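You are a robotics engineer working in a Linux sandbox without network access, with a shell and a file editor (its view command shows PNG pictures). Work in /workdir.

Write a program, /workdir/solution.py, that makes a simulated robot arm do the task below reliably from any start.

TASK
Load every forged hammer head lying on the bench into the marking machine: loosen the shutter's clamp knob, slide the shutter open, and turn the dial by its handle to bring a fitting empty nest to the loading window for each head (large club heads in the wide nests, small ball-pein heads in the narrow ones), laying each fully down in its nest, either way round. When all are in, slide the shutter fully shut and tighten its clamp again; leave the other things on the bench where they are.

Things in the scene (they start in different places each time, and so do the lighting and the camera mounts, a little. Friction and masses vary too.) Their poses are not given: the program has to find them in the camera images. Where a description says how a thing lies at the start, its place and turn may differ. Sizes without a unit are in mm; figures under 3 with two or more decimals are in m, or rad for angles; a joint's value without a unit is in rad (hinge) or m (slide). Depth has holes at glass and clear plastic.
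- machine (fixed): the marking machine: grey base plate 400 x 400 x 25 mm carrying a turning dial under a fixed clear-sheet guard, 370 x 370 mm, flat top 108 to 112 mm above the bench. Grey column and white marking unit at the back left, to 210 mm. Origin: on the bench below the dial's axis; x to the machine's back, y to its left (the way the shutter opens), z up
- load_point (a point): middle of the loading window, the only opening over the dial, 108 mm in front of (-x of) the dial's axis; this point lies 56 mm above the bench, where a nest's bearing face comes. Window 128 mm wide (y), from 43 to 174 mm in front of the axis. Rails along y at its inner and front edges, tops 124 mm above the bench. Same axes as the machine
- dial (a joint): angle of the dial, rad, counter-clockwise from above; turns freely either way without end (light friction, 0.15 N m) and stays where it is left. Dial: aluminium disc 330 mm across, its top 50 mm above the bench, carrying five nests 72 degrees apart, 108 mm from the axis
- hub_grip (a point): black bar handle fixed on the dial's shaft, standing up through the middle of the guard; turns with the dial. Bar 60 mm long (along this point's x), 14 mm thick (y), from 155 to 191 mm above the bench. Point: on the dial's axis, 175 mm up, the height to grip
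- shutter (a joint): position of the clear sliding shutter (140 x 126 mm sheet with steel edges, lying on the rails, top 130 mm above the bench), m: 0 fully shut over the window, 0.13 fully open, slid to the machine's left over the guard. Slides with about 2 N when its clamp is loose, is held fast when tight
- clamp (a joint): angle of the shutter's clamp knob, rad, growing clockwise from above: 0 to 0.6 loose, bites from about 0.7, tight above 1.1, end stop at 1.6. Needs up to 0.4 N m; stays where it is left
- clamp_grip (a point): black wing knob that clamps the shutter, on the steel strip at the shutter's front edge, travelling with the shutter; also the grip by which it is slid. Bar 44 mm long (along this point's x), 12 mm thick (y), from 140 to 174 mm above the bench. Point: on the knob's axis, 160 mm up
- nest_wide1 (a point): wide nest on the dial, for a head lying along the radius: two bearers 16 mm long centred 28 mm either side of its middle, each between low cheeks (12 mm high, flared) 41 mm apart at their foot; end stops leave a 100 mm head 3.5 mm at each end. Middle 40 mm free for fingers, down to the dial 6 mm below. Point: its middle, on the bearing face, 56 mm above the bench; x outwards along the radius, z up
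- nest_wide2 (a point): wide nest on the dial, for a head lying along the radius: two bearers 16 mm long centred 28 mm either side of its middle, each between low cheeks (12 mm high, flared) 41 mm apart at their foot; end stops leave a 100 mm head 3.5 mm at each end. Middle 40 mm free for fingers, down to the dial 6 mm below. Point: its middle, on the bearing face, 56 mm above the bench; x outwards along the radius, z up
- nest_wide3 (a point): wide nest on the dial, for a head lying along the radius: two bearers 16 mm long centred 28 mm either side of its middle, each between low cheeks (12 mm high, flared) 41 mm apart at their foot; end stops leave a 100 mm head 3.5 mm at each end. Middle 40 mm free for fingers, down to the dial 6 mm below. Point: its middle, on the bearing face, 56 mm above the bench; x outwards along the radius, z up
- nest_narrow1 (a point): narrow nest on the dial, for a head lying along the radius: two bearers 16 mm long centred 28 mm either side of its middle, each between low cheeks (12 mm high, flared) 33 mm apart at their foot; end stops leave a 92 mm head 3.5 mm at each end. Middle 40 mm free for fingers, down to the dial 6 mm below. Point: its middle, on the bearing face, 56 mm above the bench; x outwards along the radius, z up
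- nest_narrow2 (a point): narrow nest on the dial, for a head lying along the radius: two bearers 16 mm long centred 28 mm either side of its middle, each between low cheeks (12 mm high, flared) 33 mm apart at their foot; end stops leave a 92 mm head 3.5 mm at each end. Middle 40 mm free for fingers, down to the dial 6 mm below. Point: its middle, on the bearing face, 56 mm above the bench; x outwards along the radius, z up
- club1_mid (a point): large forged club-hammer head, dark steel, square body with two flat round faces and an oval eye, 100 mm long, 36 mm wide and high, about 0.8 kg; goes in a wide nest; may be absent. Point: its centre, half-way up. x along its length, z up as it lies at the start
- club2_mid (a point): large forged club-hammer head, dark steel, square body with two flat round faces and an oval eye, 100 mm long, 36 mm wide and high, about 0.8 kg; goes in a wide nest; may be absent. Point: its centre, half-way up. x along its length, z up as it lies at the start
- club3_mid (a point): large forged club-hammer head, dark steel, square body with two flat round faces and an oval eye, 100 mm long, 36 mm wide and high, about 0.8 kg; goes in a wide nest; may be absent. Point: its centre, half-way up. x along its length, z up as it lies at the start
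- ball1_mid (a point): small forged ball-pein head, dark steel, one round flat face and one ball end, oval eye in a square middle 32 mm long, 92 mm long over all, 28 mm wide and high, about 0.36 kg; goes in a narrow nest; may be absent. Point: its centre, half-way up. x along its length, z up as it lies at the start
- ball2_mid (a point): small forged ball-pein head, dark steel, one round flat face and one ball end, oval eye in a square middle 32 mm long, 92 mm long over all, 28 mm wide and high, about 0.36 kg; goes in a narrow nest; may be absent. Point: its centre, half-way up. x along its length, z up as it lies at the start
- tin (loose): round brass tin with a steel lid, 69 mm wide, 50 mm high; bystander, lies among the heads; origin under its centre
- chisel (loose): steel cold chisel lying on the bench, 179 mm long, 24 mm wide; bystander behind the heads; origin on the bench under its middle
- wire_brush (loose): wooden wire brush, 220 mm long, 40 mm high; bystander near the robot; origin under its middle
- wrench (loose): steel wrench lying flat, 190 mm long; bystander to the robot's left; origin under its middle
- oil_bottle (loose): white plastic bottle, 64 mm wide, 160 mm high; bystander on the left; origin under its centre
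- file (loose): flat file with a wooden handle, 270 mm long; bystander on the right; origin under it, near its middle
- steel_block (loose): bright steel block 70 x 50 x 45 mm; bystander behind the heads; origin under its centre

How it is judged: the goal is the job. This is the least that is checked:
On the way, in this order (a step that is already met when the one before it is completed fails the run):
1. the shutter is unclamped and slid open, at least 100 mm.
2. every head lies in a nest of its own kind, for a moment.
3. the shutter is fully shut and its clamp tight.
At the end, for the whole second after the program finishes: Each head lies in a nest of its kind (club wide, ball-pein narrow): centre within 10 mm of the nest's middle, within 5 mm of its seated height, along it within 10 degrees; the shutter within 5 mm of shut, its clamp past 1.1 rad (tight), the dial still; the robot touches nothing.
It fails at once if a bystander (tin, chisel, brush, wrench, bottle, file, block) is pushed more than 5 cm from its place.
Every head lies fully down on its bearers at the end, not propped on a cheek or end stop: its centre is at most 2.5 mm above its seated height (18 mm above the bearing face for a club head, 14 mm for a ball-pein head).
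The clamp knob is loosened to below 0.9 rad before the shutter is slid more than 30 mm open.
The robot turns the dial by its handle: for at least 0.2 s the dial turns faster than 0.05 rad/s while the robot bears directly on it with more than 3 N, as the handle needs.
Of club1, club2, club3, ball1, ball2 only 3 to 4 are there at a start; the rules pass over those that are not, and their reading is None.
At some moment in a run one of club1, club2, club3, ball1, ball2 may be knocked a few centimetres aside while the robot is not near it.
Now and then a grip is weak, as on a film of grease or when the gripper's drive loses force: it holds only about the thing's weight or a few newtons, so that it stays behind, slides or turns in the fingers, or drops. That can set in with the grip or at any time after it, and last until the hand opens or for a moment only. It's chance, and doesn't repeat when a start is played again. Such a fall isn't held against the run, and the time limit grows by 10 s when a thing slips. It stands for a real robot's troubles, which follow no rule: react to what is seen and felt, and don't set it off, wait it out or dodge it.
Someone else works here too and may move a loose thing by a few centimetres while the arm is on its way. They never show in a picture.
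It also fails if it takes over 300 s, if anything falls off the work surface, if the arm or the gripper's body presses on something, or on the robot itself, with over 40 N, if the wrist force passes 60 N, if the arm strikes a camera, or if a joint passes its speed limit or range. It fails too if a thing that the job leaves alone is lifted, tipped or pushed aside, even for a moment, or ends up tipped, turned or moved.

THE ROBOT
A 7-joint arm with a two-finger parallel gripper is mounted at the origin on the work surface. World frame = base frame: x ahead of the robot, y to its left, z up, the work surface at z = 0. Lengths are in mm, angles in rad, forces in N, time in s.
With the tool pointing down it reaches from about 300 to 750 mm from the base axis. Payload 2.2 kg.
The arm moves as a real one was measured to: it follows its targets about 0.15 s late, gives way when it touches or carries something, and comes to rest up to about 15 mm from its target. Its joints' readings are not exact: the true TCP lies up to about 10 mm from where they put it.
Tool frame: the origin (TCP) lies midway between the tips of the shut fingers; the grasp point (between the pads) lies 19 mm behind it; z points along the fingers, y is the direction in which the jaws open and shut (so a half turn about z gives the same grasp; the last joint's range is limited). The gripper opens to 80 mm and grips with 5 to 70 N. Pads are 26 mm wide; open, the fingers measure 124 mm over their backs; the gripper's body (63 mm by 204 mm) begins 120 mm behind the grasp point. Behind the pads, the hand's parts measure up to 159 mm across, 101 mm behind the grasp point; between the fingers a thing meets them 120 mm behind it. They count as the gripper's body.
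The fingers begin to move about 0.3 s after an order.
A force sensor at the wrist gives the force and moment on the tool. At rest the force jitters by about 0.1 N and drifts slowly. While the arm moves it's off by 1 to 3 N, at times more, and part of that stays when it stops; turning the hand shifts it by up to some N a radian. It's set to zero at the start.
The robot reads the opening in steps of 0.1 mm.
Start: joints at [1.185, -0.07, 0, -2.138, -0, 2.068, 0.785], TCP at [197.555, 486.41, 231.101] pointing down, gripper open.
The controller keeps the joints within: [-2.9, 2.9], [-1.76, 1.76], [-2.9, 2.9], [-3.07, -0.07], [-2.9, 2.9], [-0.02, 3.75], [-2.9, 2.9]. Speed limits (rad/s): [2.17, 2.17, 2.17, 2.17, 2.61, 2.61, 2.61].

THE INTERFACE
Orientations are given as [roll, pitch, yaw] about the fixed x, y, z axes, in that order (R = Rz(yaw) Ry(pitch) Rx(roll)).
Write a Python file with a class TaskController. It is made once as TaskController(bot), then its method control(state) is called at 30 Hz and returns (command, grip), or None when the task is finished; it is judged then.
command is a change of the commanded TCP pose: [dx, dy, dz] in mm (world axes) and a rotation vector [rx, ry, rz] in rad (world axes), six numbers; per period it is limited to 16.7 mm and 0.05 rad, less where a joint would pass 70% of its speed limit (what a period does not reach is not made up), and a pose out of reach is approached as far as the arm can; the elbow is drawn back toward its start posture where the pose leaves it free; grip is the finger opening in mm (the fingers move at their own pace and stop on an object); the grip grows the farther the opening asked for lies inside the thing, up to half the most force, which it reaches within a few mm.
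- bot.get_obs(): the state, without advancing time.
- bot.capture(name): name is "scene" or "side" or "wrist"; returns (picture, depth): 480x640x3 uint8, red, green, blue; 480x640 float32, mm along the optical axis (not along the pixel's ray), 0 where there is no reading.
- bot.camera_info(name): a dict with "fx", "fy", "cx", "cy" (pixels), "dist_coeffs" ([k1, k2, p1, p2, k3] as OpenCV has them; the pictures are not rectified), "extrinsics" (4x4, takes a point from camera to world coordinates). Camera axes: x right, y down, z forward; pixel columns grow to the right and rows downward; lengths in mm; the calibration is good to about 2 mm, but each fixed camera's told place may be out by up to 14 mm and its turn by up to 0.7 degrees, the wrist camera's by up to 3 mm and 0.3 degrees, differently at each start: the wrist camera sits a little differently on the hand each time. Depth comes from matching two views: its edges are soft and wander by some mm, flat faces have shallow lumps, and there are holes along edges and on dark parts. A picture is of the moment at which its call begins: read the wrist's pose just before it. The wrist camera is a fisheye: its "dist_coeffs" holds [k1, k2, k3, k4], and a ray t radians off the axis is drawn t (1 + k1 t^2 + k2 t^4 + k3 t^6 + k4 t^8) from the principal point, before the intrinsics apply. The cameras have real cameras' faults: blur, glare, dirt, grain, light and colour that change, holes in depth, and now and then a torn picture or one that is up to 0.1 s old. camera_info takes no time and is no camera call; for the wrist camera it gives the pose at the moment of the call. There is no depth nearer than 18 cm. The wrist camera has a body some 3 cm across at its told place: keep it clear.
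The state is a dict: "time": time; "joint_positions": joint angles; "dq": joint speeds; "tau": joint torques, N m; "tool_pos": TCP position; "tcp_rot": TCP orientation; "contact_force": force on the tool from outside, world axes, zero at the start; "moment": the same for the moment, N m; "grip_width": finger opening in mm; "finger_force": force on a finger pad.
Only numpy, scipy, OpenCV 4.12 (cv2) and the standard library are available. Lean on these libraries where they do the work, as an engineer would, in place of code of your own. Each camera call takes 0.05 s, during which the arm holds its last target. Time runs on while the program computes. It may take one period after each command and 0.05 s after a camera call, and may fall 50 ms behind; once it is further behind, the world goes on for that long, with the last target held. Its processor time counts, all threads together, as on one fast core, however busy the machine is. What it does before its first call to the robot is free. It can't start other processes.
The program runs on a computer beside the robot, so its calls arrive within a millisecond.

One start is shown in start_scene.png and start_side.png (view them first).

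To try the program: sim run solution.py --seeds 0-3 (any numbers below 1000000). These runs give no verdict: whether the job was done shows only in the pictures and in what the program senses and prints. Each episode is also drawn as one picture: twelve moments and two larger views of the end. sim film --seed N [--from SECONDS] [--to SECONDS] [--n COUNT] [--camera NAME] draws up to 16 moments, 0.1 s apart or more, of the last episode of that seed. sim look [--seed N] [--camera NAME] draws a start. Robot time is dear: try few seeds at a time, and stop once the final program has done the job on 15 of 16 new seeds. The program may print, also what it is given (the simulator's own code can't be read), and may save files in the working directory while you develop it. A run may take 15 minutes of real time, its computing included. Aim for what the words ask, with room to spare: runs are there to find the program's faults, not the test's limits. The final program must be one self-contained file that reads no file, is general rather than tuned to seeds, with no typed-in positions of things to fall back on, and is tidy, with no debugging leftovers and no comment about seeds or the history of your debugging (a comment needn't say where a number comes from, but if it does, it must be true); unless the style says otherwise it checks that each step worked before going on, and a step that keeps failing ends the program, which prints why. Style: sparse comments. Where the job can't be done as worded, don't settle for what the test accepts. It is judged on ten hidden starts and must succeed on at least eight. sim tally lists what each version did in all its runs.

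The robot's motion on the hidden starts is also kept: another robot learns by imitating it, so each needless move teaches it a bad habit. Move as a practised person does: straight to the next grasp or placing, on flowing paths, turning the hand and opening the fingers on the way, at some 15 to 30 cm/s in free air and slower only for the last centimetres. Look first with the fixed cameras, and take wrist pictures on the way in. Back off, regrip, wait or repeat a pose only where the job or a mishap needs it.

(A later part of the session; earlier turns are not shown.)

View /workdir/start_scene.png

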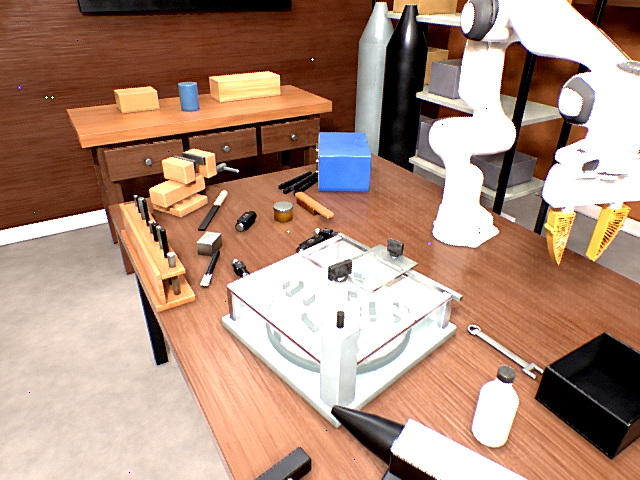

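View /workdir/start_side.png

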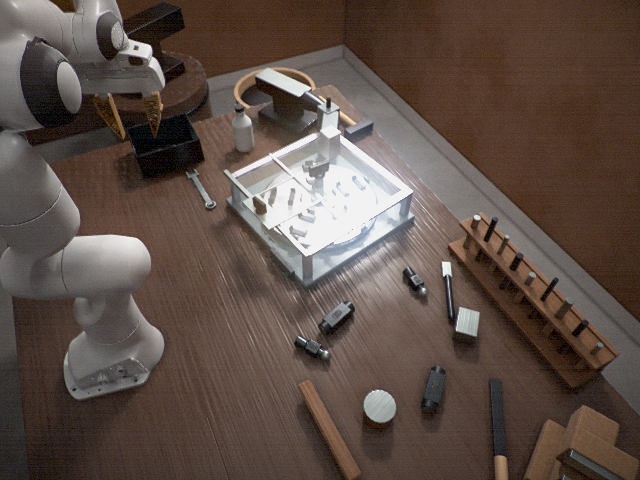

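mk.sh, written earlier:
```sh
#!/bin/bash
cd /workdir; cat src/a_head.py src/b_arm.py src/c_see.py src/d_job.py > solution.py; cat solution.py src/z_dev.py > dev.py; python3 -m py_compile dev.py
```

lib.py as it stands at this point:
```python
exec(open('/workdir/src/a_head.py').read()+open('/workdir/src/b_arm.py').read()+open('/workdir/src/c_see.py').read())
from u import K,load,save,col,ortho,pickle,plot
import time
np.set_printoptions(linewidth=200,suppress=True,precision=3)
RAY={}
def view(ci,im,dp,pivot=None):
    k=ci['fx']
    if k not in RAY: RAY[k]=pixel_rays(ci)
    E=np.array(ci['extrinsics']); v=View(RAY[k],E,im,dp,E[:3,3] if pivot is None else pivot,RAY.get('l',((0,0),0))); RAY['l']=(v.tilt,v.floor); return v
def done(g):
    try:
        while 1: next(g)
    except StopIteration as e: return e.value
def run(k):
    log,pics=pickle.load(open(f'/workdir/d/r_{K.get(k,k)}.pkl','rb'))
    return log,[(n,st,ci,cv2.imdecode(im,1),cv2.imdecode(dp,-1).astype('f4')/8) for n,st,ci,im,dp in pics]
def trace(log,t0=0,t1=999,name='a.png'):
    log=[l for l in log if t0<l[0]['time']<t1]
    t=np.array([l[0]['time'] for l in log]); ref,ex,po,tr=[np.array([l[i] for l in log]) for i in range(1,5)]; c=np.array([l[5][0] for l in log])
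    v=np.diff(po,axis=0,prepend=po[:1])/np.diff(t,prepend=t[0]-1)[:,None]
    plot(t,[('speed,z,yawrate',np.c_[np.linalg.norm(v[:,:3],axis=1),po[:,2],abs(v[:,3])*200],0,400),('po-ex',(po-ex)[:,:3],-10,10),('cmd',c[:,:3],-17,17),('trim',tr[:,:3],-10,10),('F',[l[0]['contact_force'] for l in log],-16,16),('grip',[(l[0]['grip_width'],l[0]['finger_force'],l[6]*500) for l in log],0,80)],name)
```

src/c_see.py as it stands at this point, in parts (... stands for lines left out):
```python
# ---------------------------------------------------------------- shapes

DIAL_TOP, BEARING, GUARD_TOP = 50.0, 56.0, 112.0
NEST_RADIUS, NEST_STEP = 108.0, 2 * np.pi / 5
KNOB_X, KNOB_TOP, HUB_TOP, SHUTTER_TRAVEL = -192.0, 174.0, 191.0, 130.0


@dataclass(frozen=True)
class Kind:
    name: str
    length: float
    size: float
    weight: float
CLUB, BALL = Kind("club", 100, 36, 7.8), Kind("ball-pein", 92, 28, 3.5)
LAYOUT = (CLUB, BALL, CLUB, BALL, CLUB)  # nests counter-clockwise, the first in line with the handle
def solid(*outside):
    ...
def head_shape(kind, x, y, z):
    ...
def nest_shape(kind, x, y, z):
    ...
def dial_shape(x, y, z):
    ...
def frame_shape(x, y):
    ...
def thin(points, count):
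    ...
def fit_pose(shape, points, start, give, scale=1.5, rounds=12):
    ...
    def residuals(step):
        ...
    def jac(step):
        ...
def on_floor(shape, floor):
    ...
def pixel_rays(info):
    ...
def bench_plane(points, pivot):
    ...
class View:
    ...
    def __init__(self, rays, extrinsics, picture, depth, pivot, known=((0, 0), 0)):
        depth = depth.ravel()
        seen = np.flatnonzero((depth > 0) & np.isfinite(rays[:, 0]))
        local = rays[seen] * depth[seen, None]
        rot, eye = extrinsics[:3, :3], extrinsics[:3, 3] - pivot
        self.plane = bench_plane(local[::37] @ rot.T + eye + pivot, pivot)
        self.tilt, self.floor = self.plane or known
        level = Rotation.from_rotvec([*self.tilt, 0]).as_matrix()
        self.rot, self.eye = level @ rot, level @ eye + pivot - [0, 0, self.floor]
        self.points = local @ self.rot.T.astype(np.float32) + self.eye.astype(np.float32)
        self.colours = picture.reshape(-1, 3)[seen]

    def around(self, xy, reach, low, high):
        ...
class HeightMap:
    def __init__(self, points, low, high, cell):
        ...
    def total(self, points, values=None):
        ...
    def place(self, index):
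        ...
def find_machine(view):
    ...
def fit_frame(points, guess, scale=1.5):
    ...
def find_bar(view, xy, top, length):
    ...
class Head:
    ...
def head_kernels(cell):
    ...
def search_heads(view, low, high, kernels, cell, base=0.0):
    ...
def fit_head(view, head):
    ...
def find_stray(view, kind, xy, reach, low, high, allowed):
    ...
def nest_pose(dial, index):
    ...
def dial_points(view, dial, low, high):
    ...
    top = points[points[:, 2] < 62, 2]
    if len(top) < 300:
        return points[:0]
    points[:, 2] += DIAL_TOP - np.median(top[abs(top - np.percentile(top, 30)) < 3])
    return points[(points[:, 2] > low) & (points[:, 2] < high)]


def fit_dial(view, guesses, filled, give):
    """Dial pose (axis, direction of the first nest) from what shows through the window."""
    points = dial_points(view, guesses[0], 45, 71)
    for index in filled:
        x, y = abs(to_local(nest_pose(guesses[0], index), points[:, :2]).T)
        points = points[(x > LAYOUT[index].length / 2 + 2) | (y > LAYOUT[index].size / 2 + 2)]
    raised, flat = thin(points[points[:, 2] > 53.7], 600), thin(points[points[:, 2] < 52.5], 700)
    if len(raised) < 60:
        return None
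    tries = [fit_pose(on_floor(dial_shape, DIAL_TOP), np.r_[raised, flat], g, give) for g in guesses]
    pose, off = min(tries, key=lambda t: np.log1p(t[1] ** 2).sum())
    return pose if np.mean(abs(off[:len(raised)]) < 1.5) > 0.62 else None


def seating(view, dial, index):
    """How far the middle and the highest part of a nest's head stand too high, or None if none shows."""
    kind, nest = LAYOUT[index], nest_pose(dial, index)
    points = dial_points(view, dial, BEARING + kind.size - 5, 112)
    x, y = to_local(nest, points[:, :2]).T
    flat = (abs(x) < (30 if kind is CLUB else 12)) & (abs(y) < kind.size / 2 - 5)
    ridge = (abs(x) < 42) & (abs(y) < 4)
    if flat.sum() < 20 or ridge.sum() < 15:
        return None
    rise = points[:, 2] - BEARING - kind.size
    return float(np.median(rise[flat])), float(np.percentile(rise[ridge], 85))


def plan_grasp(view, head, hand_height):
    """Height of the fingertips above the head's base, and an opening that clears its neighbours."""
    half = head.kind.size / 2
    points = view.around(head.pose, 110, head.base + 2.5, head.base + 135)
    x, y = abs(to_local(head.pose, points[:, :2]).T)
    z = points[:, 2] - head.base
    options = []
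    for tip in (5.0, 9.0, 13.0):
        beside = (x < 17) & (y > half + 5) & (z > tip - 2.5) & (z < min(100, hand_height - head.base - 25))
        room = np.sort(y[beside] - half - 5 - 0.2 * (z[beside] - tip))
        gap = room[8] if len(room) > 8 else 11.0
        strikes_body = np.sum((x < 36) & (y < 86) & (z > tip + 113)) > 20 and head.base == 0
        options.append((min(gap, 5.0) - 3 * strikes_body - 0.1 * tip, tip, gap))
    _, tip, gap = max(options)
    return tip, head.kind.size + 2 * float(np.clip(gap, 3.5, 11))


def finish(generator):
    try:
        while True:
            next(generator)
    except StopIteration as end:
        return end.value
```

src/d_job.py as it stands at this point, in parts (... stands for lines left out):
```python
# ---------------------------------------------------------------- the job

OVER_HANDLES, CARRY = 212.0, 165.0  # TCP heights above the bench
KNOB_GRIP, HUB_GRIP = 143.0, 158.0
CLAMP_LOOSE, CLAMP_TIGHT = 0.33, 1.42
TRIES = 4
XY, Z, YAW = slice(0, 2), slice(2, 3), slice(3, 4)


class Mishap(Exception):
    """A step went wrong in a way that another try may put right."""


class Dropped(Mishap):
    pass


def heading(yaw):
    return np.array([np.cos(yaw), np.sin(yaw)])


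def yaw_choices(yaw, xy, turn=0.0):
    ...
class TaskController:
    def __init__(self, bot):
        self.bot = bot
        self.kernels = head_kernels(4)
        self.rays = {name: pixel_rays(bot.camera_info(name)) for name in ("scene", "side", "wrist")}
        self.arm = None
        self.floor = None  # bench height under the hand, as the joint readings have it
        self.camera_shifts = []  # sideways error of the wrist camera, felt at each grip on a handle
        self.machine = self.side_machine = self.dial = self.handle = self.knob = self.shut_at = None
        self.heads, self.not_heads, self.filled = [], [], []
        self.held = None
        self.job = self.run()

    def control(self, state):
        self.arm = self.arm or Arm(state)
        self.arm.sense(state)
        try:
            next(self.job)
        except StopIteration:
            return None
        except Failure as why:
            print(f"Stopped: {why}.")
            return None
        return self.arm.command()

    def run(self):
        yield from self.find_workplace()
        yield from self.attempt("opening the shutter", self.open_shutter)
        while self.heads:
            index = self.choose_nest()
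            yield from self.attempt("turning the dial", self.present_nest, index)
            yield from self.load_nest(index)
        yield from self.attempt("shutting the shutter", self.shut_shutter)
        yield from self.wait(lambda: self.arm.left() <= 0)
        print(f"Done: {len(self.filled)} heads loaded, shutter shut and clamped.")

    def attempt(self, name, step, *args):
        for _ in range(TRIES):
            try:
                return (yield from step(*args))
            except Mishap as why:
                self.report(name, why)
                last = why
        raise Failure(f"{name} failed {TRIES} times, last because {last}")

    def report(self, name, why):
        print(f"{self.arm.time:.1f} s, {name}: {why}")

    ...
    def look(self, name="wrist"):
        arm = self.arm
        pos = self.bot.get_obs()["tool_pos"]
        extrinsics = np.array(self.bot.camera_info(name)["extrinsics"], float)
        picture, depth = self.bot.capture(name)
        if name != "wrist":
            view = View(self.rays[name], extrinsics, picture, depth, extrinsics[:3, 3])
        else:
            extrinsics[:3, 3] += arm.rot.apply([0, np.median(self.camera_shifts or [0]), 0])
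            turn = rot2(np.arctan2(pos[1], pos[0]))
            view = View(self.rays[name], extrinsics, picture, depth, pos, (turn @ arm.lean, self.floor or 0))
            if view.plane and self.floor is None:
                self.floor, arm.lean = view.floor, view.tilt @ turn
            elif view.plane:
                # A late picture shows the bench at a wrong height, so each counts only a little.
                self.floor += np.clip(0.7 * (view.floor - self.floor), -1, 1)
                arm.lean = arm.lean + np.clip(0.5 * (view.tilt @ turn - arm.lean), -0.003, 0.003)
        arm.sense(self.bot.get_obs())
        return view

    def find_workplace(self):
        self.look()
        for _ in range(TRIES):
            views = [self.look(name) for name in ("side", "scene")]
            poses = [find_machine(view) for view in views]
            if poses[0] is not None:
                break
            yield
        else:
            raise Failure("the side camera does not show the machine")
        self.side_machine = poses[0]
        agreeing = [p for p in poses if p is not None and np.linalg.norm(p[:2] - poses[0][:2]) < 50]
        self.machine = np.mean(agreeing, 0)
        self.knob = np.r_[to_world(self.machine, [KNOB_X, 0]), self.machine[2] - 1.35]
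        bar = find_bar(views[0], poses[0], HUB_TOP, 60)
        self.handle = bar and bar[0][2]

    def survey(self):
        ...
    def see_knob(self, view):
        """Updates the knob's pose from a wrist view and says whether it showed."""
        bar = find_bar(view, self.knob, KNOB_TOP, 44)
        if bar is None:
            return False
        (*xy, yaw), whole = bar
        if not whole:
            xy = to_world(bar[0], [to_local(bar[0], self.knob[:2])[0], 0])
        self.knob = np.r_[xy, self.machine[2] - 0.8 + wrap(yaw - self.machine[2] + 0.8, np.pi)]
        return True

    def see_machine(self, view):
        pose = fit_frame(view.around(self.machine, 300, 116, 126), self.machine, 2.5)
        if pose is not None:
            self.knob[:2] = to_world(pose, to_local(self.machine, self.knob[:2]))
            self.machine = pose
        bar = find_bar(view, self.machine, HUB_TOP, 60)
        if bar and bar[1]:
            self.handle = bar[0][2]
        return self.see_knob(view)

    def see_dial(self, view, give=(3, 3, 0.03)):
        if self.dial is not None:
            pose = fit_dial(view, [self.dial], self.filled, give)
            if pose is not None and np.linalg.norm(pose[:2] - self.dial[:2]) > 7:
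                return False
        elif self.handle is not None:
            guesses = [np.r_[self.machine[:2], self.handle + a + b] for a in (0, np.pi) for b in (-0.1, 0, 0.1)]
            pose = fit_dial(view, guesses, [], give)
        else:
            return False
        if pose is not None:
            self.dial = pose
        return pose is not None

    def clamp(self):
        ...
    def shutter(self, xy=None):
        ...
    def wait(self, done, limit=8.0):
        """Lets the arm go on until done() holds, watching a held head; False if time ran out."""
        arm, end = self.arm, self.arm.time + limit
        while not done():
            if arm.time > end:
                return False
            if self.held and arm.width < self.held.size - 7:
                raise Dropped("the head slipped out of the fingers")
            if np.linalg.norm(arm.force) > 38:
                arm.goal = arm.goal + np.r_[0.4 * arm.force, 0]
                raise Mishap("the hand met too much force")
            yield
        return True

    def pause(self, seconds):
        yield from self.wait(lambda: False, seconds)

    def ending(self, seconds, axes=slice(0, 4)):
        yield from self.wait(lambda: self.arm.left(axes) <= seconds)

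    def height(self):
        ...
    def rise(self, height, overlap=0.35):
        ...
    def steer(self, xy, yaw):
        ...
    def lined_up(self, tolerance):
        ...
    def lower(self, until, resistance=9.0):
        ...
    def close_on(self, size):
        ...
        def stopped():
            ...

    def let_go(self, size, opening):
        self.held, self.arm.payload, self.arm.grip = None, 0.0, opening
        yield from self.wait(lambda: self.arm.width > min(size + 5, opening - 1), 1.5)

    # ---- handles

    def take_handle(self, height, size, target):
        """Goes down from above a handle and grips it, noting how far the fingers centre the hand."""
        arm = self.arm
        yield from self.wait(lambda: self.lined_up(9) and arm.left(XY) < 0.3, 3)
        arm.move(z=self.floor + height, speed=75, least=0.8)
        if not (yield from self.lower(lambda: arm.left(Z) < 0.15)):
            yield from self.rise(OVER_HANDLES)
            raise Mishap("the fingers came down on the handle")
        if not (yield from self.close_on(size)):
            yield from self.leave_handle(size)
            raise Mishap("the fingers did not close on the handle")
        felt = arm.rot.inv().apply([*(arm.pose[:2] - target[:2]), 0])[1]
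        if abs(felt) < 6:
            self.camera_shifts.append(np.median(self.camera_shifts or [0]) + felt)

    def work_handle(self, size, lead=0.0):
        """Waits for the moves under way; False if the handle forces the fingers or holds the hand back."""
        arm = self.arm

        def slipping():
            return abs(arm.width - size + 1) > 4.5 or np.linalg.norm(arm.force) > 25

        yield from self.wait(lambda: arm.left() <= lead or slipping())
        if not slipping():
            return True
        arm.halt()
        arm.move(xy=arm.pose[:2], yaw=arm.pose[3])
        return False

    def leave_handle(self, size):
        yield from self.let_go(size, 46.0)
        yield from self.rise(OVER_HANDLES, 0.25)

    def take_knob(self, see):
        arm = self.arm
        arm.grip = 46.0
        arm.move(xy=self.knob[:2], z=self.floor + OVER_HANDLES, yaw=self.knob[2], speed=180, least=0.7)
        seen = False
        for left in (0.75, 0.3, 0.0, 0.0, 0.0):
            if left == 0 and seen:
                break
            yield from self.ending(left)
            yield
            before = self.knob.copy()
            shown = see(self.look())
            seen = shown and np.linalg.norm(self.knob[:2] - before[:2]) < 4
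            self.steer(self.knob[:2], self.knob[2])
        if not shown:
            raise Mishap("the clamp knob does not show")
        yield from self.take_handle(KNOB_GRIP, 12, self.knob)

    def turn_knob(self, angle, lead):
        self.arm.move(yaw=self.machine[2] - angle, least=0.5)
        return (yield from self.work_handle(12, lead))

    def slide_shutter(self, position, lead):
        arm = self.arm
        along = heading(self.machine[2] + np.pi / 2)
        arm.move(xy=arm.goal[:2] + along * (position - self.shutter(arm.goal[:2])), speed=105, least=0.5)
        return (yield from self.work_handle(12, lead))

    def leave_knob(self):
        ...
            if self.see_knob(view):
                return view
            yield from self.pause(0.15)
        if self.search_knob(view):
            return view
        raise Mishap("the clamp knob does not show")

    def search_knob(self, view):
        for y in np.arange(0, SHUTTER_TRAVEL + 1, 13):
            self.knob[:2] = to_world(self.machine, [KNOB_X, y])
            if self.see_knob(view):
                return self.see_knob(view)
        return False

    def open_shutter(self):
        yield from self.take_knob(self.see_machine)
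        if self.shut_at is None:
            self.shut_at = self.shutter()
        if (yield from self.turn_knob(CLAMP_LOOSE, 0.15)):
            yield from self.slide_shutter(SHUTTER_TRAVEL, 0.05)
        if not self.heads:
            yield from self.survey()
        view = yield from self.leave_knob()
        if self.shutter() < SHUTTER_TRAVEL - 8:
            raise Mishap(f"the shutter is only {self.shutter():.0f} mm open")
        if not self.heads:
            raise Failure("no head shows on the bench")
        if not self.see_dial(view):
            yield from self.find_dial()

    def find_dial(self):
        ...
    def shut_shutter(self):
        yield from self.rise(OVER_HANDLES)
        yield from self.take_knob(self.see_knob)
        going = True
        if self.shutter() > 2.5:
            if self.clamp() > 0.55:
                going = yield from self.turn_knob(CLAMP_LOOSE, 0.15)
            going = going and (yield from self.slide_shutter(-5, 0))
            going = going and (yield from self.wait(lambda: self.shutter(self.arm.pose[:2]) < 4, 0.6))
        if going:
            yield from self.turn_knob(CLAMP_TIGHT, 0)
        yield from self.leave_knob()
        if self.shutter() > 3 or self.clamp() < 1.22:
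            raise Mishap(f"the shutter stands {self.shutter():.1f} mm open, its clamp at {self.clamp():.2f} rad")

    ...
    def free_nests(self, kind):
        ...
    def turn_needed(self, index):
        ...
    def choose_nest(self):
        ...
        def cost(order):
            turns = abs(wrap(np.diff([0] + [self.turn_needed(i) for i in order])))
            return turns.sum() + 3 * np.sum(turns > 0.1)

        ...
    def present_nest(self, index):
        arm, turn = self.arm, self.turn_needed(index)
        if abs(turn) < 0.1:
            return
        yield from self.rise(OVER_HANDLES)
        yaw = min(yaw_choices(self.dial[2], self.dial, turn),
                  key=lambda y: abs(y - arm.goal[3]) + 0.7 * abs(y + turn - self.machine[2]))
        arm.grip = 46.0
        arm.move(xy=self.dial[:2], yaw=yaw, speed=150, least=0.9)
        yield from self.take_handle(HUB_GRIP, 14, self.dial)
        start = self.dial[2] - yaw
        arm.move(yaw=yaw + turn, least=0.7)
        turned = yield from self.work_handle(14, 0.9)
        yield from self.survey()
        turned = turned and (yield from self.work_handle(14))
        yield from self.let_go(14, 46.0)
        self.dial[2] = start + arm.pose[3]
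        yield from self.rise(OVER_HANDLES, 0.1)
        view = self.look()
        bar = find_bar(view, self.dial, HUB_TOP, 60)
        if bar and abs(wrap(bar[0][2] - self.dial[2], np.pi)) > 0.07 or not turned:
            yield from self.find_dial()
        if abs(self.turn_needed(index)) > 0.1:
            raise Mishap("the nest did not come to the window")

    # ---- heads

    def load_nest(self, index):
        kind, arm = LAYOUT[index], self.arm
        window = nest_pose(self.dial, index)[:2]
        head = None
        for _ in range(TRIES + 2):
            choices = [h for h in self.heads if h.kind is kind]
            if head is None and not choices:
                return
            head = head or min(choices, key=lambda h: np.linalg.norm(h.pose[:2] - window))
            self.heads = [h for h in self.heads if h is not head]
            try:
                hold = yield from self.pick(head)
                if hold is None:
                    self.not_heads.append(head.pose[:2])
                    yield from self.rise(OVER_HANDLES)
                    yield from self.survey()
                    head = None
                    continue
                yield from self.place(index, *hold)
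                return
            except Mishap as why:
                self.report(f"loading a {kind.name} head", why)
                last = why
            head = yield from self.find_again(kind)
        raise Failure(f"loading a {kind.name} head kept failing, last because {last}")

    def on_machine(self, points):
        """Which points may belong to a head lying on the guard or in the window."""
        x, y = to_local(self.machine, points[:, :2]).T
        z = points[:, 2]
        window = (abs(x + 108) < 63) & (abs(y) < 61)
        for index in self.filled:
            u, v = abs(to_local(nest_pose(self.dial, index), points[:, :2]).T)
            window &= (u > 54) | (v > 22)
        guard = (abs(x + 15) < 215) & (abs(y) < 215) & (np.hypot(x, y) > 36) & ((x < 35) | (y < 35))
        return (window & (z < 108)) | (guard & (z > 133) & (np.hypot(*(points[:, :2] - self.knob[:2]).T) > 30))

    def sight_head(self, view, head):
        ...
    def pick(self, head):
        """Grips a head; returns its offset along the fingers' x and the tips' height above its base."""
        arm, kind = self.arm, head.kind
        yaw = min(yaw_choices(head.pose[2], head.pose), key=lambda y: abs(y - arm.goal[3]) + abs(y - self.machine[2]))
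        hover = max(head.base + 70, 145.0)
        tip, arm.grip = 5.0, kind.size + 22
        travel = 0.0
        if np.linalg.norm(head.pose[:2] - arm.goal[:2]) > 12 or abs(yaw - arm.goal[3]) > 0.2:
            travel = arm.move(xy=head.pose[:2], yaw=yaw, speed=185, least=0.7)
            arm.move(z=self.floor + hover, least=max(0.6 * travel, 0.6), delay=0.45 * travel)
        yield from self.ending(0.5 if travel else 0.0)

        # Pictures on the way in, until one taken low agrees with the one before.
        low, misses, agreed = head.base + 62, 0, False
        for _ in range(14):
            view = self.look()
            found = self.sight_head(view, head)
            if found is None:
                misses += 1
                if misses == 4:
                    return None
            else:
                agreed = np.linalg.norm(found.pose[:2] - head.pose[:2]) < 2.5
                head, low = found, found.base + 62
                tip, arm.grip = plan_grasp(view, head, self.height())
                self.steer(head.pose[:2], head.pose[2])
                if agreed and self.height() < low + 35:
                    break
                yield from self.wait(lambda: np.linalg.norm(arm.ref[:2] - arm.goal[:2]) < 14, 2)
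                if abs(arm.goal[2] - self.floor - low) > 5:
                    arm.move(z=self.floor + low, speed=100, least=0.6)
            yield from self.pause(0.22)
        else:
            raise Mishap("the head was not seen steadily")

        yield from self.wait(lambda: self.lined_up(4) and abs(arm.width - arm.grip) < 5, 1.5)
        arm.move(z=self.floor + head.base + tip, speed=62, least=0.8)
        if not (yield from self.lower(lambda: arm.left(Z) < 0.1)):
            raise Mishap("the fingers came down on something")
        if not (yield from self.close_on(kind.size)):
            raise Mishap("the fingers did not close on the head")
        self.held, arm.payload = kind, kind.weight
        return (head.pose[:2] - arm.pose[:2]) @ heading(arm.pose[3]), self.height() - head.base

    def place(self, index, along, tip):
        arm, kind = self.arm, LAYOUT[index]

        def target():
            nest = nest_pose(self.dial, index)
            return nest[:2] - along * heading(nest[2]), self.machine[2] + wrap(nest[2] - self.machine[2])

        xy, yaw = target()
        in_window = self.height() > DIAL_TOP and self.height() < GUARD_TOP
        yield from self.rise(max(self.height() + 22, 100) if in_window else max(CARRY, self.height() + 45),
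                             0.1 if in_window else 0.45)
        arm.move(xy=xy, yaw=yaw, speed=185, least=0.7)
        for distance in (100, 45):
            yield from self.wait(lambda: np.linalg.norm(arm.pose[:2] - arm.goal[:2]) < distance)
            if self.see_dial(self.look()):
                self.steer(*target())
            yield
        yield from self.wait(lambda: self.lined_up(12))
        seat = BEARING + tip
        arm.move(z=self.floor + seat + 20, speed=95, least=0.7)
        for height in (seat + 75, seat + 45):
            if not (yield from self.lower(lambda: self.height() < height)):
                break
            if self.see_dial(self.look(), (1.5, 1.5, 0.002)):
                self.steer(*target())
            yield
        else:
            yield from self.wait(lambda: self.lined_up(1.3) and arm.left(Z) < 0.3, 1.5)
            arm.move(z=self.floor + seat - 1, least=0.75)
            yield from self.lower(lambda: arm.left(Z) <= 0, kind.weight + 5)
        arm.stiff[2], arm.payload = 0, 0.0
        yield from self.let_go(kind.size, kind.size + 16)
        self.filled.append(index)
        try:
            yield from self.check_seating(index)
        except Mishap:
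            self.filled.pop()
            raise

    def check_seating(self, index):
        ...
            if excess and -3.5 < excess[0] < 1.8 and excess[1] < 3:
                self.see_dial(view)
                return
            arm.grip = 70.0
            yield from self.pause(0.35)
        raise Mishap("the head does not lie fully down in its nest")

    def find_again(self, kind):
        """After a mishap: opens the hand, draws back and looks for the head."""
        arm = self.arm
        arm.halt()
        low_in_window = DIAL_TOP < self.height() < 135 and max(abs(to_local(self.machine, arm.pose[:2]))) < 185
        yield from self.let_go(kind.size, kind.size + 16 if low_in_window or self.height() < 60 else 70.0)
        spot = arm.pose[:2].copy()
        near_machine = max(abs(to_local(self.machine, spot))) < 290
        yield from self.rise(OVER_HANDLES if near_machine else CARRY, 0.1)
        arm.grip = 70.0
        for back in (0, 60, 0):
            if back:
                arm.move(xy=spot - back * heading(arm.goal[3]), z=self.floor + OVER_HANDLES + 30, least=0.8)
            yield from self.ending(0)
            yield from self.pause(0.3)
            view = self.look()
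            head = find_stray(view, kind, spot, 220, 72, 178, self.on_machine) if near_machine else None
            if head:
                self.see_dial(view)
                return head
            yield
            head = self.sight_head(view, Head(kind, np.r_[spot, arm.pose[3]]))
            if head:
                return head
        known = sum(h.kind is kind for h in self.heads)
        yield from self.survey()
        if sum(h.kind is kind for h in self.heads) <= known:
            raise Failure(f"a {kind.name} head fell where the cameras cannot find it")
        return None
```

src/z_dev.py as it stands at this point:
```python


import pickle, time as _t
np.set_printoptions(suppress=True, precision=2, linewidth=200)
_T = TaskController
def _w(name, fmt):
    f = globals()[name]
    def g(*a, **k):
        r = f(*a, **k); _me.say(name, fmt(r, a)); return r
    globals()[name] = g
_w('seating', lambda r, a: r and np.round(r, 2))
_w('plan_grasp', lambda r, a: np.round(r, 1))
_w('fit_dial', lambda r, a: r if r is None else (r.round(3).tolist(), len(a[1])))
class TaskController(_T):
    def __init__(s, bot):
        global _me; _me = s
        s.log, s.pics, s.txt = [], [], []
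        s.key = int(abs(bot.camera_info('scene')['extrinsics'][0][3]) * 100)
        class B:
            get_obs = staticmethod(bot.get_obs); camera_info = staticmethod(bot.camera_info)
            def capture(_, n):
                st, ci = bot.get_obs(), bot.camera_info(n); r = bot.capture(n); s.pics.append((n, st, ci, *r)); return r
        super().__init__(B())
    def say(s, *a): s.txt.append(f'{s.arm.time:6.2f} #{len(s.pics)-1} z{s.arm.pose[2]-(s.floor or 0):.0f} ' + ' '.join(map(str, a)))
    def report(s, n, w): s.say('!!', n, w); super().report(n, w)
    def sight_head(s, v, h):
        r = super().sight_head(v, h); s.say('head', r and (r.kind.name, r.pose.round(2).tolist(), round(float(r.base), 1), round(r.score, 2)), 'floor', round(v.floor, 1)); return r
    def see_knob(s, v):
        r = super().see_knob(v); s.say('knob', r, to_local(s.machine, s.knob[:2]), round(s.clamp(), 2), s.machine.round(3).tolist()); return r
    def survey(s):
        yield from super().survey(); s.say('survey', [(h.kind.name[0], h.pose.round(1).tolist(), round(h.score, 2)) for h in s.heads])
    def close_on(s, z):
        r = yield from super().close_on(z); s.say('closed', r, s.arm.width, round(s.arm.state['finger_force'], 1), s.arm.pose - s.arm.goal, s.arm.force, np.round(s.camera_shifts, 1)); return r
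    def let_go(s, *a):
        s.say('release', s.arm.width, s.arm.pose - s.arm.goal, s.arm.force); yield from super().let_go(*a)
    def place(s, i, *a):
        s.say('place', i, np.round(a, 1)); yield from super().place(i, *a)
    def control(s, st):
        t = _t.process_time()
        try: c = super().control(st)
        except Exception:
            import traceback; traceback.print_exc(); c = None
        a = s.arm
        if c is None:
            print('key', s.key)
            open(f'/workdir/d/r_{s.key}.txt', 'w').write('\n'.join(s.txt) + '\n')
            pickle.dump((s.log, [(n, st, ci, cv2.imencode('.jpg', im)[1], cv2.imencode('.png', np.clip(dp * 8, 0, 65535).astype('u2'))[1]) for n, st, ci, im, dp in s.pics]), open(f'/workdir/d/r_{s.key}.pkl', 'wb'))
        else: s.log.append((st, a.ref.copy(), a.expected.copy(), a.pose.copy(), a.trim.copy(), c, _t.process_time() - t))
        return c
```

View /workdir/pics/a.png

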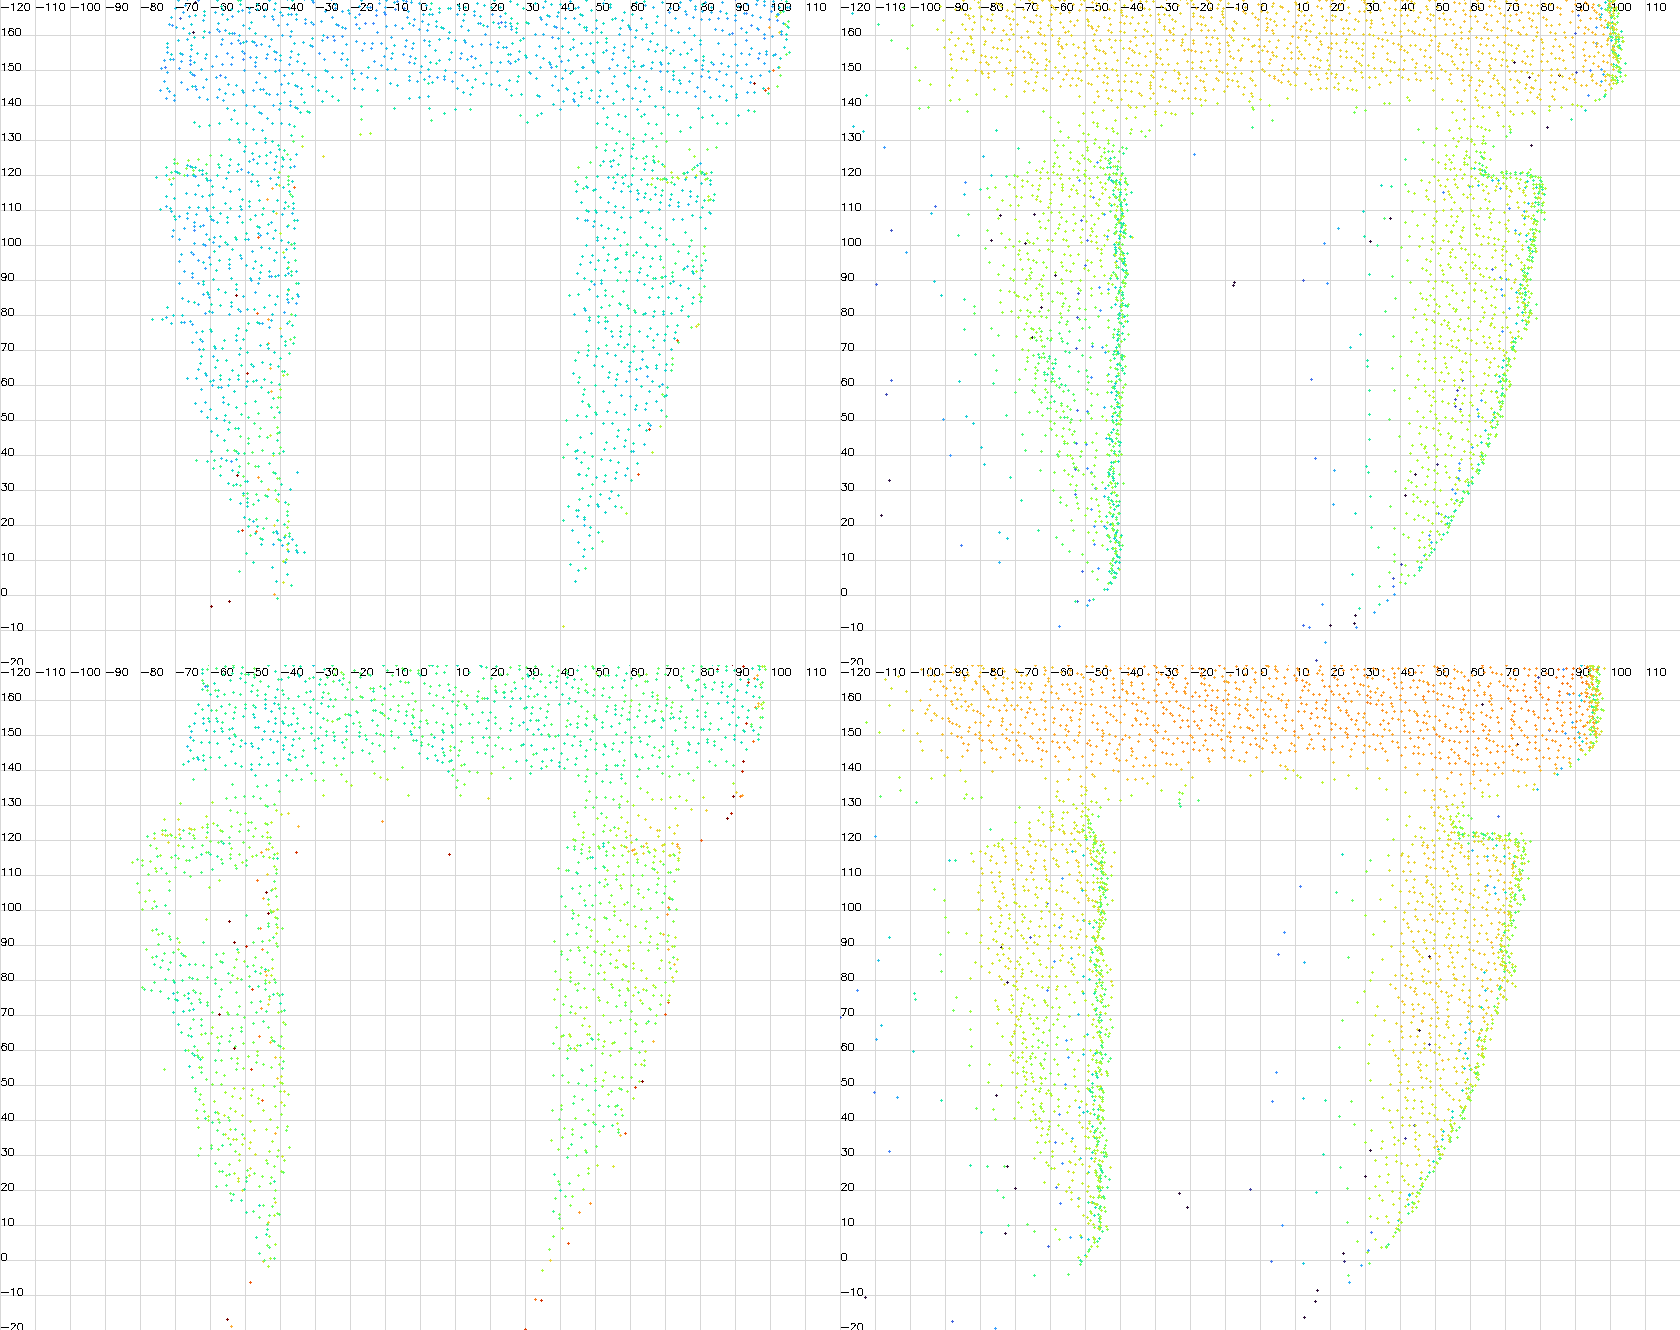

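```bash
cd /workdir; python3 - <<'E'
def sub(s,a,b,n=1):
    assert a in s,a
    return s.replace(a,b) if n==0 else s.replace(a,b,n)
def between(s,a,b,new):
    i=s.index(a); j=s.index(b,i); return s[:i]+new+s[j:]
s=open('src/c_see.py').read()
s=between(s,'def fit_dial','def seating','''def fit_dial(view, guess, turns, filled, give):
    """Dial pose (axis, direction of the first nest) from the window, trying the guess at each turn."""
    points = dial_points(view, guess, 45, 71)
    shape = on_floor(dial_shape, DIAL_TOP)

    def sample(pose, count):
        keep = points
        for index in filled:
            x, y = abs(to_local(nest_pose(pose, index), keep[:, :2]).T)
            keep = keep[(x > LAYOUT[index].length / 2 + 2) | (y > LAYOUT[index].size / 2 + 2)]
        return thin(keep[keep[:, 2] > 53.7], count), thin(keep[keep[:, 2] < 52.5], count)

    if np.sum(points[:, 2] > 53.7) < 60:
        return None
    few = np.r_[thin(points[points[:, 2] > 53.7], 150), thin(points[points[:, 2] < 52.5], 150)]
    starts = guess + np.outer(turns, [0, 0, 1])
    x, y = np.concatenate([to_local(pose, few[:, :2]) for pose in starts]).T
    misfit = np.minimum(abs(shape(x, y, np.tile(few[:, 2], len(starts)))), 4).reshape(len(starts), -1).sum(1)
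    start = starts[misfit.argmin()]
    raised, flat = sample(start, 600)
    if len(raised) < 60:
        return None
    pose, off = fit_pose(shape, np.r_[raised, flat], start, give)
    return pose if np.mean(abs(off[:len(raised)]) < 1.5) > 0.62 else None


''')
s=between(s,'def plan_grasp','def finish','''def plan_grasp(view, head, hand_height):
    """Fingertip height above the head's base, and an opening that clears its neighbours."""
    half = head.kind.size / 2
    points = view.around(head.pose, 110, head.base + 3, min(head.base + 135, hand_height - 20))
    x, y = abs(to_local(head.pose, points[:, :2]).T)
    z = points[:, 2] - head.base
    options = []
    for tip in (6.0, 10.0, half - 1):
        beside = (x < 16) & (y > half + 5) & (z > tip - 3)
        room = np.sort(y[beside] - half - np.interp(z[beside] - tip, *FINGER_TAPER) - 2)
        gap = room[8] if len(room) > 8 else 11.0
        options.append((min(gap, 5.0) - 0.1 * tip, tip, gap))
    _, tip, gap = max(options)
    return tip, head.kind.size + 2 * float(np.clip(gap, 3, 11))


def finger_offset(points, state):
    """How far to the side the wrist camera shows a finger's inner face from where it is."""
    x, y, z = Rotation.from_euler("xyz", state["tcp_rot"]).inv().apply(points - state["tool_pos"]).T
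    y = y + state["grip_width"] / 2
    face = (abs(x + 2) < 9) & (abs(y) < 6) & (z > -22) & (z < -4)
    return np.median(y[face]) if face.sum() >= 8 else None


''')
s=sub(s,"SHUTTER_TRAVEL = -192.0, 174.0, 191.0, 130.0\n","SHUTTER_TRAVEL = -192.0, 174.0, 191.0, 130.0\nFINGER_TAPER = (0, 38, 50, 80, 120), (3, 22, 26, 34, 40)  # thickness against distance from the tip\n")
s=sub(s,"        self.plane = bench_plane(","        self.nearest = local[local[:, 2] < 205] @ rot.T + eye + pivot\n        self.plane = bench_plane(")
open('src/c_see.py','w').write(s)

s=open('src/d_job.py').read()
s=sub(s,'''class Dropped(Mishap):
    pass
''','''class NestAway(Mishap):
    pass
''')
s=sub(s,"        self.camera_shifts = []  # sideways error of the wrist camera, felt at each grip on a handle\n","        self.camera_errors = []  # of the wrist camera's mount, along the jaws\n")
s=sub(s,"        except Failure as why:","        except (Failure, Mishap) as why:")
s=between(s,"        while self.heads:",'        yield from self.attempt("shutting',"        while self.heads:\n            yield from self.load_nest(self.choose_nest())\n")
s=sub(s,'''                last = why
        raise Failure(f"{name}''','''                last = why
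            if self.height() < OVER_HANDLES - 25:
                self.arm.halt()
                yield from self.let_go(25, HANDLE_OPENING)
                yield from self.rise(OVER_HANDLES, 0.1)
        raise Failure(f"{name}''')
s=sub(s,"KNOB_GRIP, HUB_GRIP = 143.0, 158.0","KNOB_GRIP, HUB_GRIP, HANDLE_OPENING = 143.0, 158.0, 46.0")
s=sub(s,", 46.0)",", HANDLE_OPENING)",0); s=sub(s,"grip = 46.0","grip = HANDLE_OPENING",0)
s=sub(s,'''        pos = self.bot.get_obs()["tool_pos"]
''','''        state = self.bot.get_obs()
        pos = state["tool_pos"]
''')
s=between(s,"            extrinsics[:3, 3] += arm.rot","            turn = rot2","""            error = np.median(self.camera_errors or [0])
            extrinsics[:3, 3] -= arm.rot.apply([0, error, 0])
""")
s=sub(s,'''            if view.plane and self.floor is None:''','''            if state["grip_width"] > 40 and abs(state["grip_width"] - arm.grip) < 1:
                offset = finger_offset(view.nearest, state)
                if offset is not None:
                    self.camera_errors.append(error + offset)
            if view.plane and self.floor is None:''')
s=sub(s,'''        self.look()
        for _ in range(TRIES):
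            views''','''        for _ in range(TRIES):
            if self.floor is None:
                self.look()
            views''')
s=sub(s,"            if poses[0] is not None:\n","            if poses[0] is not None and self.floor is not None:\n")
s=sub(s,"the side camera does not show the machine","the cameras do not show the bench and the machine")
s=between(s,"    def see_dial","    def clamp",'''    def see_dial(self, view, close=False):
        """Updates the dial's pose. Close up too little shows to tell its angle, so that is kept."""
        turns = np.arange(-0.54, 0.55, 0.03)
        if close:
            pose = fit_dial(view, self.dial, [0], self.filled, (1.5, 1.5, 0.002))
        elif self.dial is not None:
            pose = fit_dial(view, self.dial, turns, self.filled, (3, 3, 0.03))
        elif self.handle is not None:
            turns = turns[abs(turns) < 0.2]
            pose = fit_dial(view, np.r_[self.machine[:2], self.handle], np.r_[turns, turns + np.pi], [], (3, 3, 0.03))
        else:
            return False
        if pose is None or np.linalg.norm(pose[:2] - self.machine[:2]) > 10:
            return False
        self.dial = pose
        return True

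''')
s=between(s,"                raise Dropped","            yield\n        return True",'''                raise Mishap("the head slipped out of the fingers")
            if np.linalg.norm(arm.force) > 32:
                yield from self.give_way()
                raise Mishap("the hand met too much force")
''')
s=sub(s,"    def pause(",'''    def give_way(self):
        arm = self.arm
        arm.halt()
        away = arm.pose[:3] + 0.1 * arm.force
        arm.move(xy=away[:2], z=away[2], yaw=arm.pose[3], least=0.25)
        for _ in range(15):
            yield

    def pause(''')
s=sub(s,"self.height() < OVER_HANDLES - 25:\n                self.arm.halt()","self.height() < OVER_HANDLES - 25:\n                self.arm.halt()")
s=between(s,"    def take_handle","    def work_handle",'''    def take_handle(self, height, size):
        arm = self.arm
        yield from self.wait(lambda: self.lined_up(25) and arm.left() < 0.35, 6)
        arm.move(z=self.floor + height, speed=75, least=0.8)
        if not (yield from self.lower(lambda: arm.left(Z) < 0.15)):
            raise Mishap("the fingers came down on the handle")
        if not (yield from self.close_on(size)):
            raise Mishap("the fingers did not close on the handle")

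''')
s=between(s,"    def leave_handle","    def take_knob","")
s=sub(s,"KNOB_GRIP, 12, self.knob)","KNOB_GRIP, 12)"); s=sub(s,"HUB_GRIP, 14, self.dial)","HUB_GRIP, 14)")
s=sub(s,"    def take_knob(self, see):","    def take_knob(self, see, moments):")
s=between(s,"        seen = False\n","        yield from self.take_handle(KNOB",'''        for left in moments:
            yield from self.ending(left)
            shown = see(self.look())
            self.steer(self.knob[:2], self.knob[2])
            yield
        for _ in range(TRIES):
            if shown:
                break
            yield from self.pause(0.2)
            view = self.look()
            shown = see(view) or self.search_knob(view)
            self.steer(self.knob[:2], self.knob[2])
        if not shown:
            raise Mishap("the clamp knob does not show")
''')
s=sub(s,"take_knob(self.see_machine)","take_knob(self.see_machine, (0.8, 0.3))")
s=sub(s,"take_knob(self.see_knob)","take_knob(self.see_knob, (0.1,))")
s=sub(s,'''    def search_knob(self, view):
''','''    def search_knob(self, view):
        expected = self.knob.copy()
''')
s=sub(s,'''                return self.see_knob(view)
        return False''','''                return self.see_knob(view)
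        self.knob = expected
        return False''')
s=sub(s,"slide_shutter(SHUTTER_TRAVEL, 0.05)","slide_shutter(SHUTTER_TRAVEL + 5, 0.05)")
s=sub(s,"self.shutter() < SHUTTER_TRAVEL - 8","self.shutter() < SHUTTER_TRAVEL - 7")
s=sub(s,"3 * np.sum(turns > 0.1)","3 * np.sum(turns > CENTRED)")
s=sub(s,"        if abs(turn) < 0.1:","        if abs(turn) < CENTRED:")
s=sub(s,"abs(self.turn_needed(index)) > 0.1:","abs(self.turn_needed(index)) > 1.4 * CENTRED:")
s=sub(s,"TRIES = 4\n","CENTRED = 0.06  # dial error that needs no correction\nTRIES = 4\n")
s=between(s,"    def load_nest","    def on_machine",'''    def load_nest(self, index):
        kind, stray, spot = LAYOUT[index], None, None
        for _ in range(TRIES + 3):
            if stray is None:
                yield from self.attempt("turning the dial", self.present_nest, index)
                choices = [h for h in self.heads if h.kind is kind]
                if not choices:
                    return
                head = min(choices, key=lambda h: np.linalg.norm(h.pose[:2] - self.machine[:2]))
                self.heads = [h for h in self.heads if h is not head]
            else:
                head, stray = stray, None
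            try:
                hold = yield from self.pick(head)
                if hold is None:
                    raise Mishap("the head is not where it was seen")
                if head.base == 0:
                    spot = self.arm.pose.copy()
                try:
                    yield from self.place(index, *hold)
                    return
                except NestAway as why:
                    self.report(f"loading a {kind.name} head", why)
                    last = why
                    yield from self.put_back(spot)
            except Mishap as why:
                self.report(f"loading a {kind.name} head", why)
                last = why
                stray = yield from self.find_again(kind, doubtful=hold is None and head)
        raise Failure(f"loading a {kind.name} head kept failing, last because {last}")

''')
s=sub(s,"            try:\n                hold = yield from self.pick(head)","            hold = ()\n            try:\n                hold = yield from self.pick(head)")
s=sub(s,"hover = max(head.base + 70, 145.0)","hover = max(head.base + 90, 145.0)")
s=sub(s,"tip, arm.grip = 5.0, kind.size + 22","widest = kind.size + (12 if DIAL_TOP - 10 < head.base < 100 else 22)\n        arm.grip = kind.size + 22")
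s=sub(s,"                tip, arm.grip = plan_grasp(view, head, self.height())\n","                tip, opening = plan_grasp(view, head, self.height())\n")
s=sub(s,"                if agreed and self.height() < low + 35:\n","                if self.height() < low + 70:\n                    arm.grip = min(opening, widest)\n                if agreed and self.height() < low + 38:\n")
s=between(s,"        for distance in (100, 45):","        arm.stiff[2], arm.payload",'''        seen = False
        for distance in (100, 45, 10, 3, 3):
            if seen and distance < 45:
                break
            yield from self.wait(lambda: np.linalg.norm(arm.pose[:2] - arm.goal[:2]) < distance, 4)
            if self.see_dial(self.look()):
                seen = True
                if abs(self.turn_needed(index)) * NEST_RADIUS > 31 - kind.size / 2:
                    raise NestAway("the dial has turned, leaving the fingers no room in the window")
                self.steer(*target())
            yield
        yield from self.wait(lambda: self.lined_up(25), 2)
        seat = BEARING + tip
        arm.move(z=self.floor + seat + 20, speed=90, least=0.7)
        for height in (seat + 78, seat + 50):
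            if not (yield from self.lower(lambda: self.height() < height)):
                break
            if self.see_dial(self.look(), close=True):
                self.steer(*target())
            yield
        else:
            yield from self.wait(lambda: self.lined_up(2), 1.5)
            arm.move(z=self.floor + seat - 1.5, least=0.85)
            yield from self.lower(lambda: arm.left(Z) <= 0, kind.weight + 5)
''')
s=sub(s,"yield from self.let_go(kind.size, kind.size + 16)\n        self.filled","yield from self.let_go(kind.size - 2, kind.size + 10)\n        self.filled")
s=between(s,"    def find_again","ZZZZ" if 0 else "        known = sum",'''    def put_back(self, spot):
        """Lays the held head down where it was picked up."""
        arm, kind = self.arm, self.held
        yield from self.rise(CARRY, 0.1)
        arm.move(xy=spot[:2], yaw=spot[3], speed=185, least=0.8)
        yield from self.ending(0.3)
        arm.move(z=spot[2] + 20, speed=120, least=0.8)
        arm.move(z=spot[2], least=0.8, delay=arm.left(Z) - 0.4)
        yield from self.lower(lambda: arm.left(Z) <= 0, kind.weight + 5)
        arm.stiff[2] = 0
        yield from self.let_go(kind.size - 2, kind.size + 10)
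        self.heads.append(Head(kind, spot[[0, 1, 3]]))
        yield from self.rise(OVER_HANDLES)

    def find_again(self, kind, doubtful):
        """Opens the hand and looks for a lost head; one on the machine is returned, others are listed."""
        arm = self.arm
        arm.halt()
        arm.move(z=max(arm.goal[2], arm.pose[2]), least=0.3)
        spot = arm.pose[:2].copy()
        near_machine = max(abs(to_local(self.machine, spot))) < 290
        yield from self.let_go(kind.size - 2, kind.size + 10)
        yield from self.rise(OVER_HANDLES if near_machine else 120, 0.25)
        arm.grip = kind.size + 22
        for back in (0, 60, 0):
            if back:
                yield from self.rise(OVER_HANDLES)
                arm.move(xy=spot - back * heading(arm.goal[3]), least=0.7)
            yield from self.ending(0)
            yield from self.pause(0.15)
            view = self.look()
            head = find_stray(view, kind, spot, 220, 72, 178, self.on_machine) if near_machine else None
            if head:
                return head
            yield
            head = self.sight_head(view, Head(kind, np.r_[spot, arm.pose[3]]))
            if head:
                self.heads.append(head)
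                return None
        if doubtful:
            self.not_heads.append(doubtful.pose[:2])
''')
s=sub(s,"<= known:","<= known and not doubtful:")
s=sub(s,'''                head = min(choices, key=lambda h: np.linalg.norm(h.pose[:2] - self.machine[:2]))''','''                head = min(choices, key=lambda h: np.linalg.norm(h.pose[:2] - self.arm.pose[:2]))''')
open('src/d_job.py','w').write(s)

s=open('src/z_dev.py').read()
s=s.replace("s.camera_shifts","np.median(s.camera_errors)").replace("len(a[1])","len(a[2])")
s=s.replace("        a = s.arm\n","        a = s.arm\n        ff = st['finger_force']\n        if a.grip < a.width - 3 and ff < 25 and getattr(s, 'ff', 0) > 25: s.say('WEAK', round(ff, 1), a.width, to_local(s.machine, a.pose[:2]), s.held and s.held.name); print('  ', s.txt[-1])\n        s.ff = ff\n")
s=s.replace("a.pose.copy(), a.trim","np.r_[st['tool_pos'], a.pose[3]], a.trim")
open('src/z_dev.py','w').write(s)
E
./mk.sh; sim run dev.py --seeds 3-10 | grep -v drawn
```

```text
seed 3: ran (65.52 s, 0.4 s of it while the program computed)
  peaks (forces smoothed over 0.04 s; joint_speed as a share of its limit): {'wrist_N': 11.42, 'joint_speed': 0.55}; upsets: ['club1 was moved 25 mm at 14.8 s', 'ball2 knocked at 41.7 s']
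  printed:
        52.54 #34 z29 WEAK 22.9 25.956 [-132.93 -507.63] ball-pein
    Done: 3 heads loaded, shutter shut and clamped.
    key 109537
seed 4: ran (67.73 s, 0.41 s of it while the program computed)
  peaks (forces smoothed over 0.04 s; joint_speed as a share of its limit): {'wrist_N': 12.23, 'joint_speed': 0.61}
  printed:
    12.8 s, turning the dial: the fingers did not close on the handle
    Done: 3 heads loaded, shutter shut and clamped.
    key 109208
seed 5: ran (94.44 s, 0.72 s of it while the program computed)
  peaks (forces smoothed over 0.04 s; joint_speed as a share of its limit): {'wrist_N': 10.89, 'joint_speed': 0.57}; upsets: ['ball1 knocked at 61.9 s']
  printed:
    80.5 s, loading a ball-pein head: the head is not where it was seen
    Done: 4 heads loaded, shutter shut and clamped.
    key 108694
seed 6: ran (61.69 s, 0.39 s of it while the program computed)
  peaks (forces smoothed over 0.04 s; joint_speed as a share of its limit): {'wrist_N': 12.19, 'joint_speed': 0.63}; upsets: ['club2 knocked at 23.2 s']
  printed:
    Done: 3 heads loaded, shutter shut and clamped.
    key 108034
seed 7: ran (78.53 s, 0.42 s of it while the program computed)
  peaks (forces smoothed over 0.04 s; joint_speed as a share of its limit): {'wrist_N': 11.3, 'joint_speed': 0.6}; upsets: ['club2 knocked at 33.3 s']
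  printed:
    Done: 4 heads loaded, shutter shut and clamped.
    key 106890
seed 8: ran (78.35 s, 0.4 s of it while the program computed)
  peaks (forces smoothed over 0.04 s; joint_speed as a share of its limit): {'wrist_N': 10.34, 'joint_speed': 0.64}; upsets: ['ball2 knocked at 23.5 s', 'club1 was moved 16 mm at 46.2 s']
  printed:
    Done: 4 heads loaded, shutter shut and clamped.
    key 111470
seed 9: ran (25.53 s, 0.25 s of it while the program computed)
  peaks (forces smoothed over 0.04 s; joint_speed as a share of its limit): {'wrist_N': 12.05, 'joint_speed': 0.53}; upsets: ['club1 was moved 22 mm at 16.6 s']
  printed:
    Traceback (most recent call last):
      File "/workdir/dev.py", line 1243, in control
        try: c = super().control(st)
                 ~~~~~~~~~~~~~~~^^^^
      File "/workdir/dev.py", line 597, in control
        next(self.job)
        ~~~~^^^^^^^^^^
      File "/workdir/dev.py", line 609, in run
        yield from self.load_nest(self.choose_nest())
      File "/workdir/dev.py", line 993, in load_nest
        yield from self.attempt("turning the dial", self.present_nest, index)
      File "/workdir/dev.py", line 617, in attempt
        return (yield from step(*args))
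                ^^^^^^^^^^^^^^^^^^^^^^
      File "/workdir/dev.py", line 967, in present_nest
        yaw = min(yaw_choices(self.dial[2], self.dial, turn),
    ValueError: min() iterable argument is empty
    key 107945
seed 10: ran (65.67 s, 0.38 s of it while the program computed)
  peaks (forces smoothed over 0.04 s; joint_speed as a share of its limit): {'wrist_N': 11.96, 'joint_speed': 0.56}; upsets: ['ball1 knocked at 23.3 s']
  printed:
    33.0 s, loading a club head: the head slipped out of the fingers
    Done: 3 heads loaded, shutter shut and clamped.
    key 107985
8 run
```

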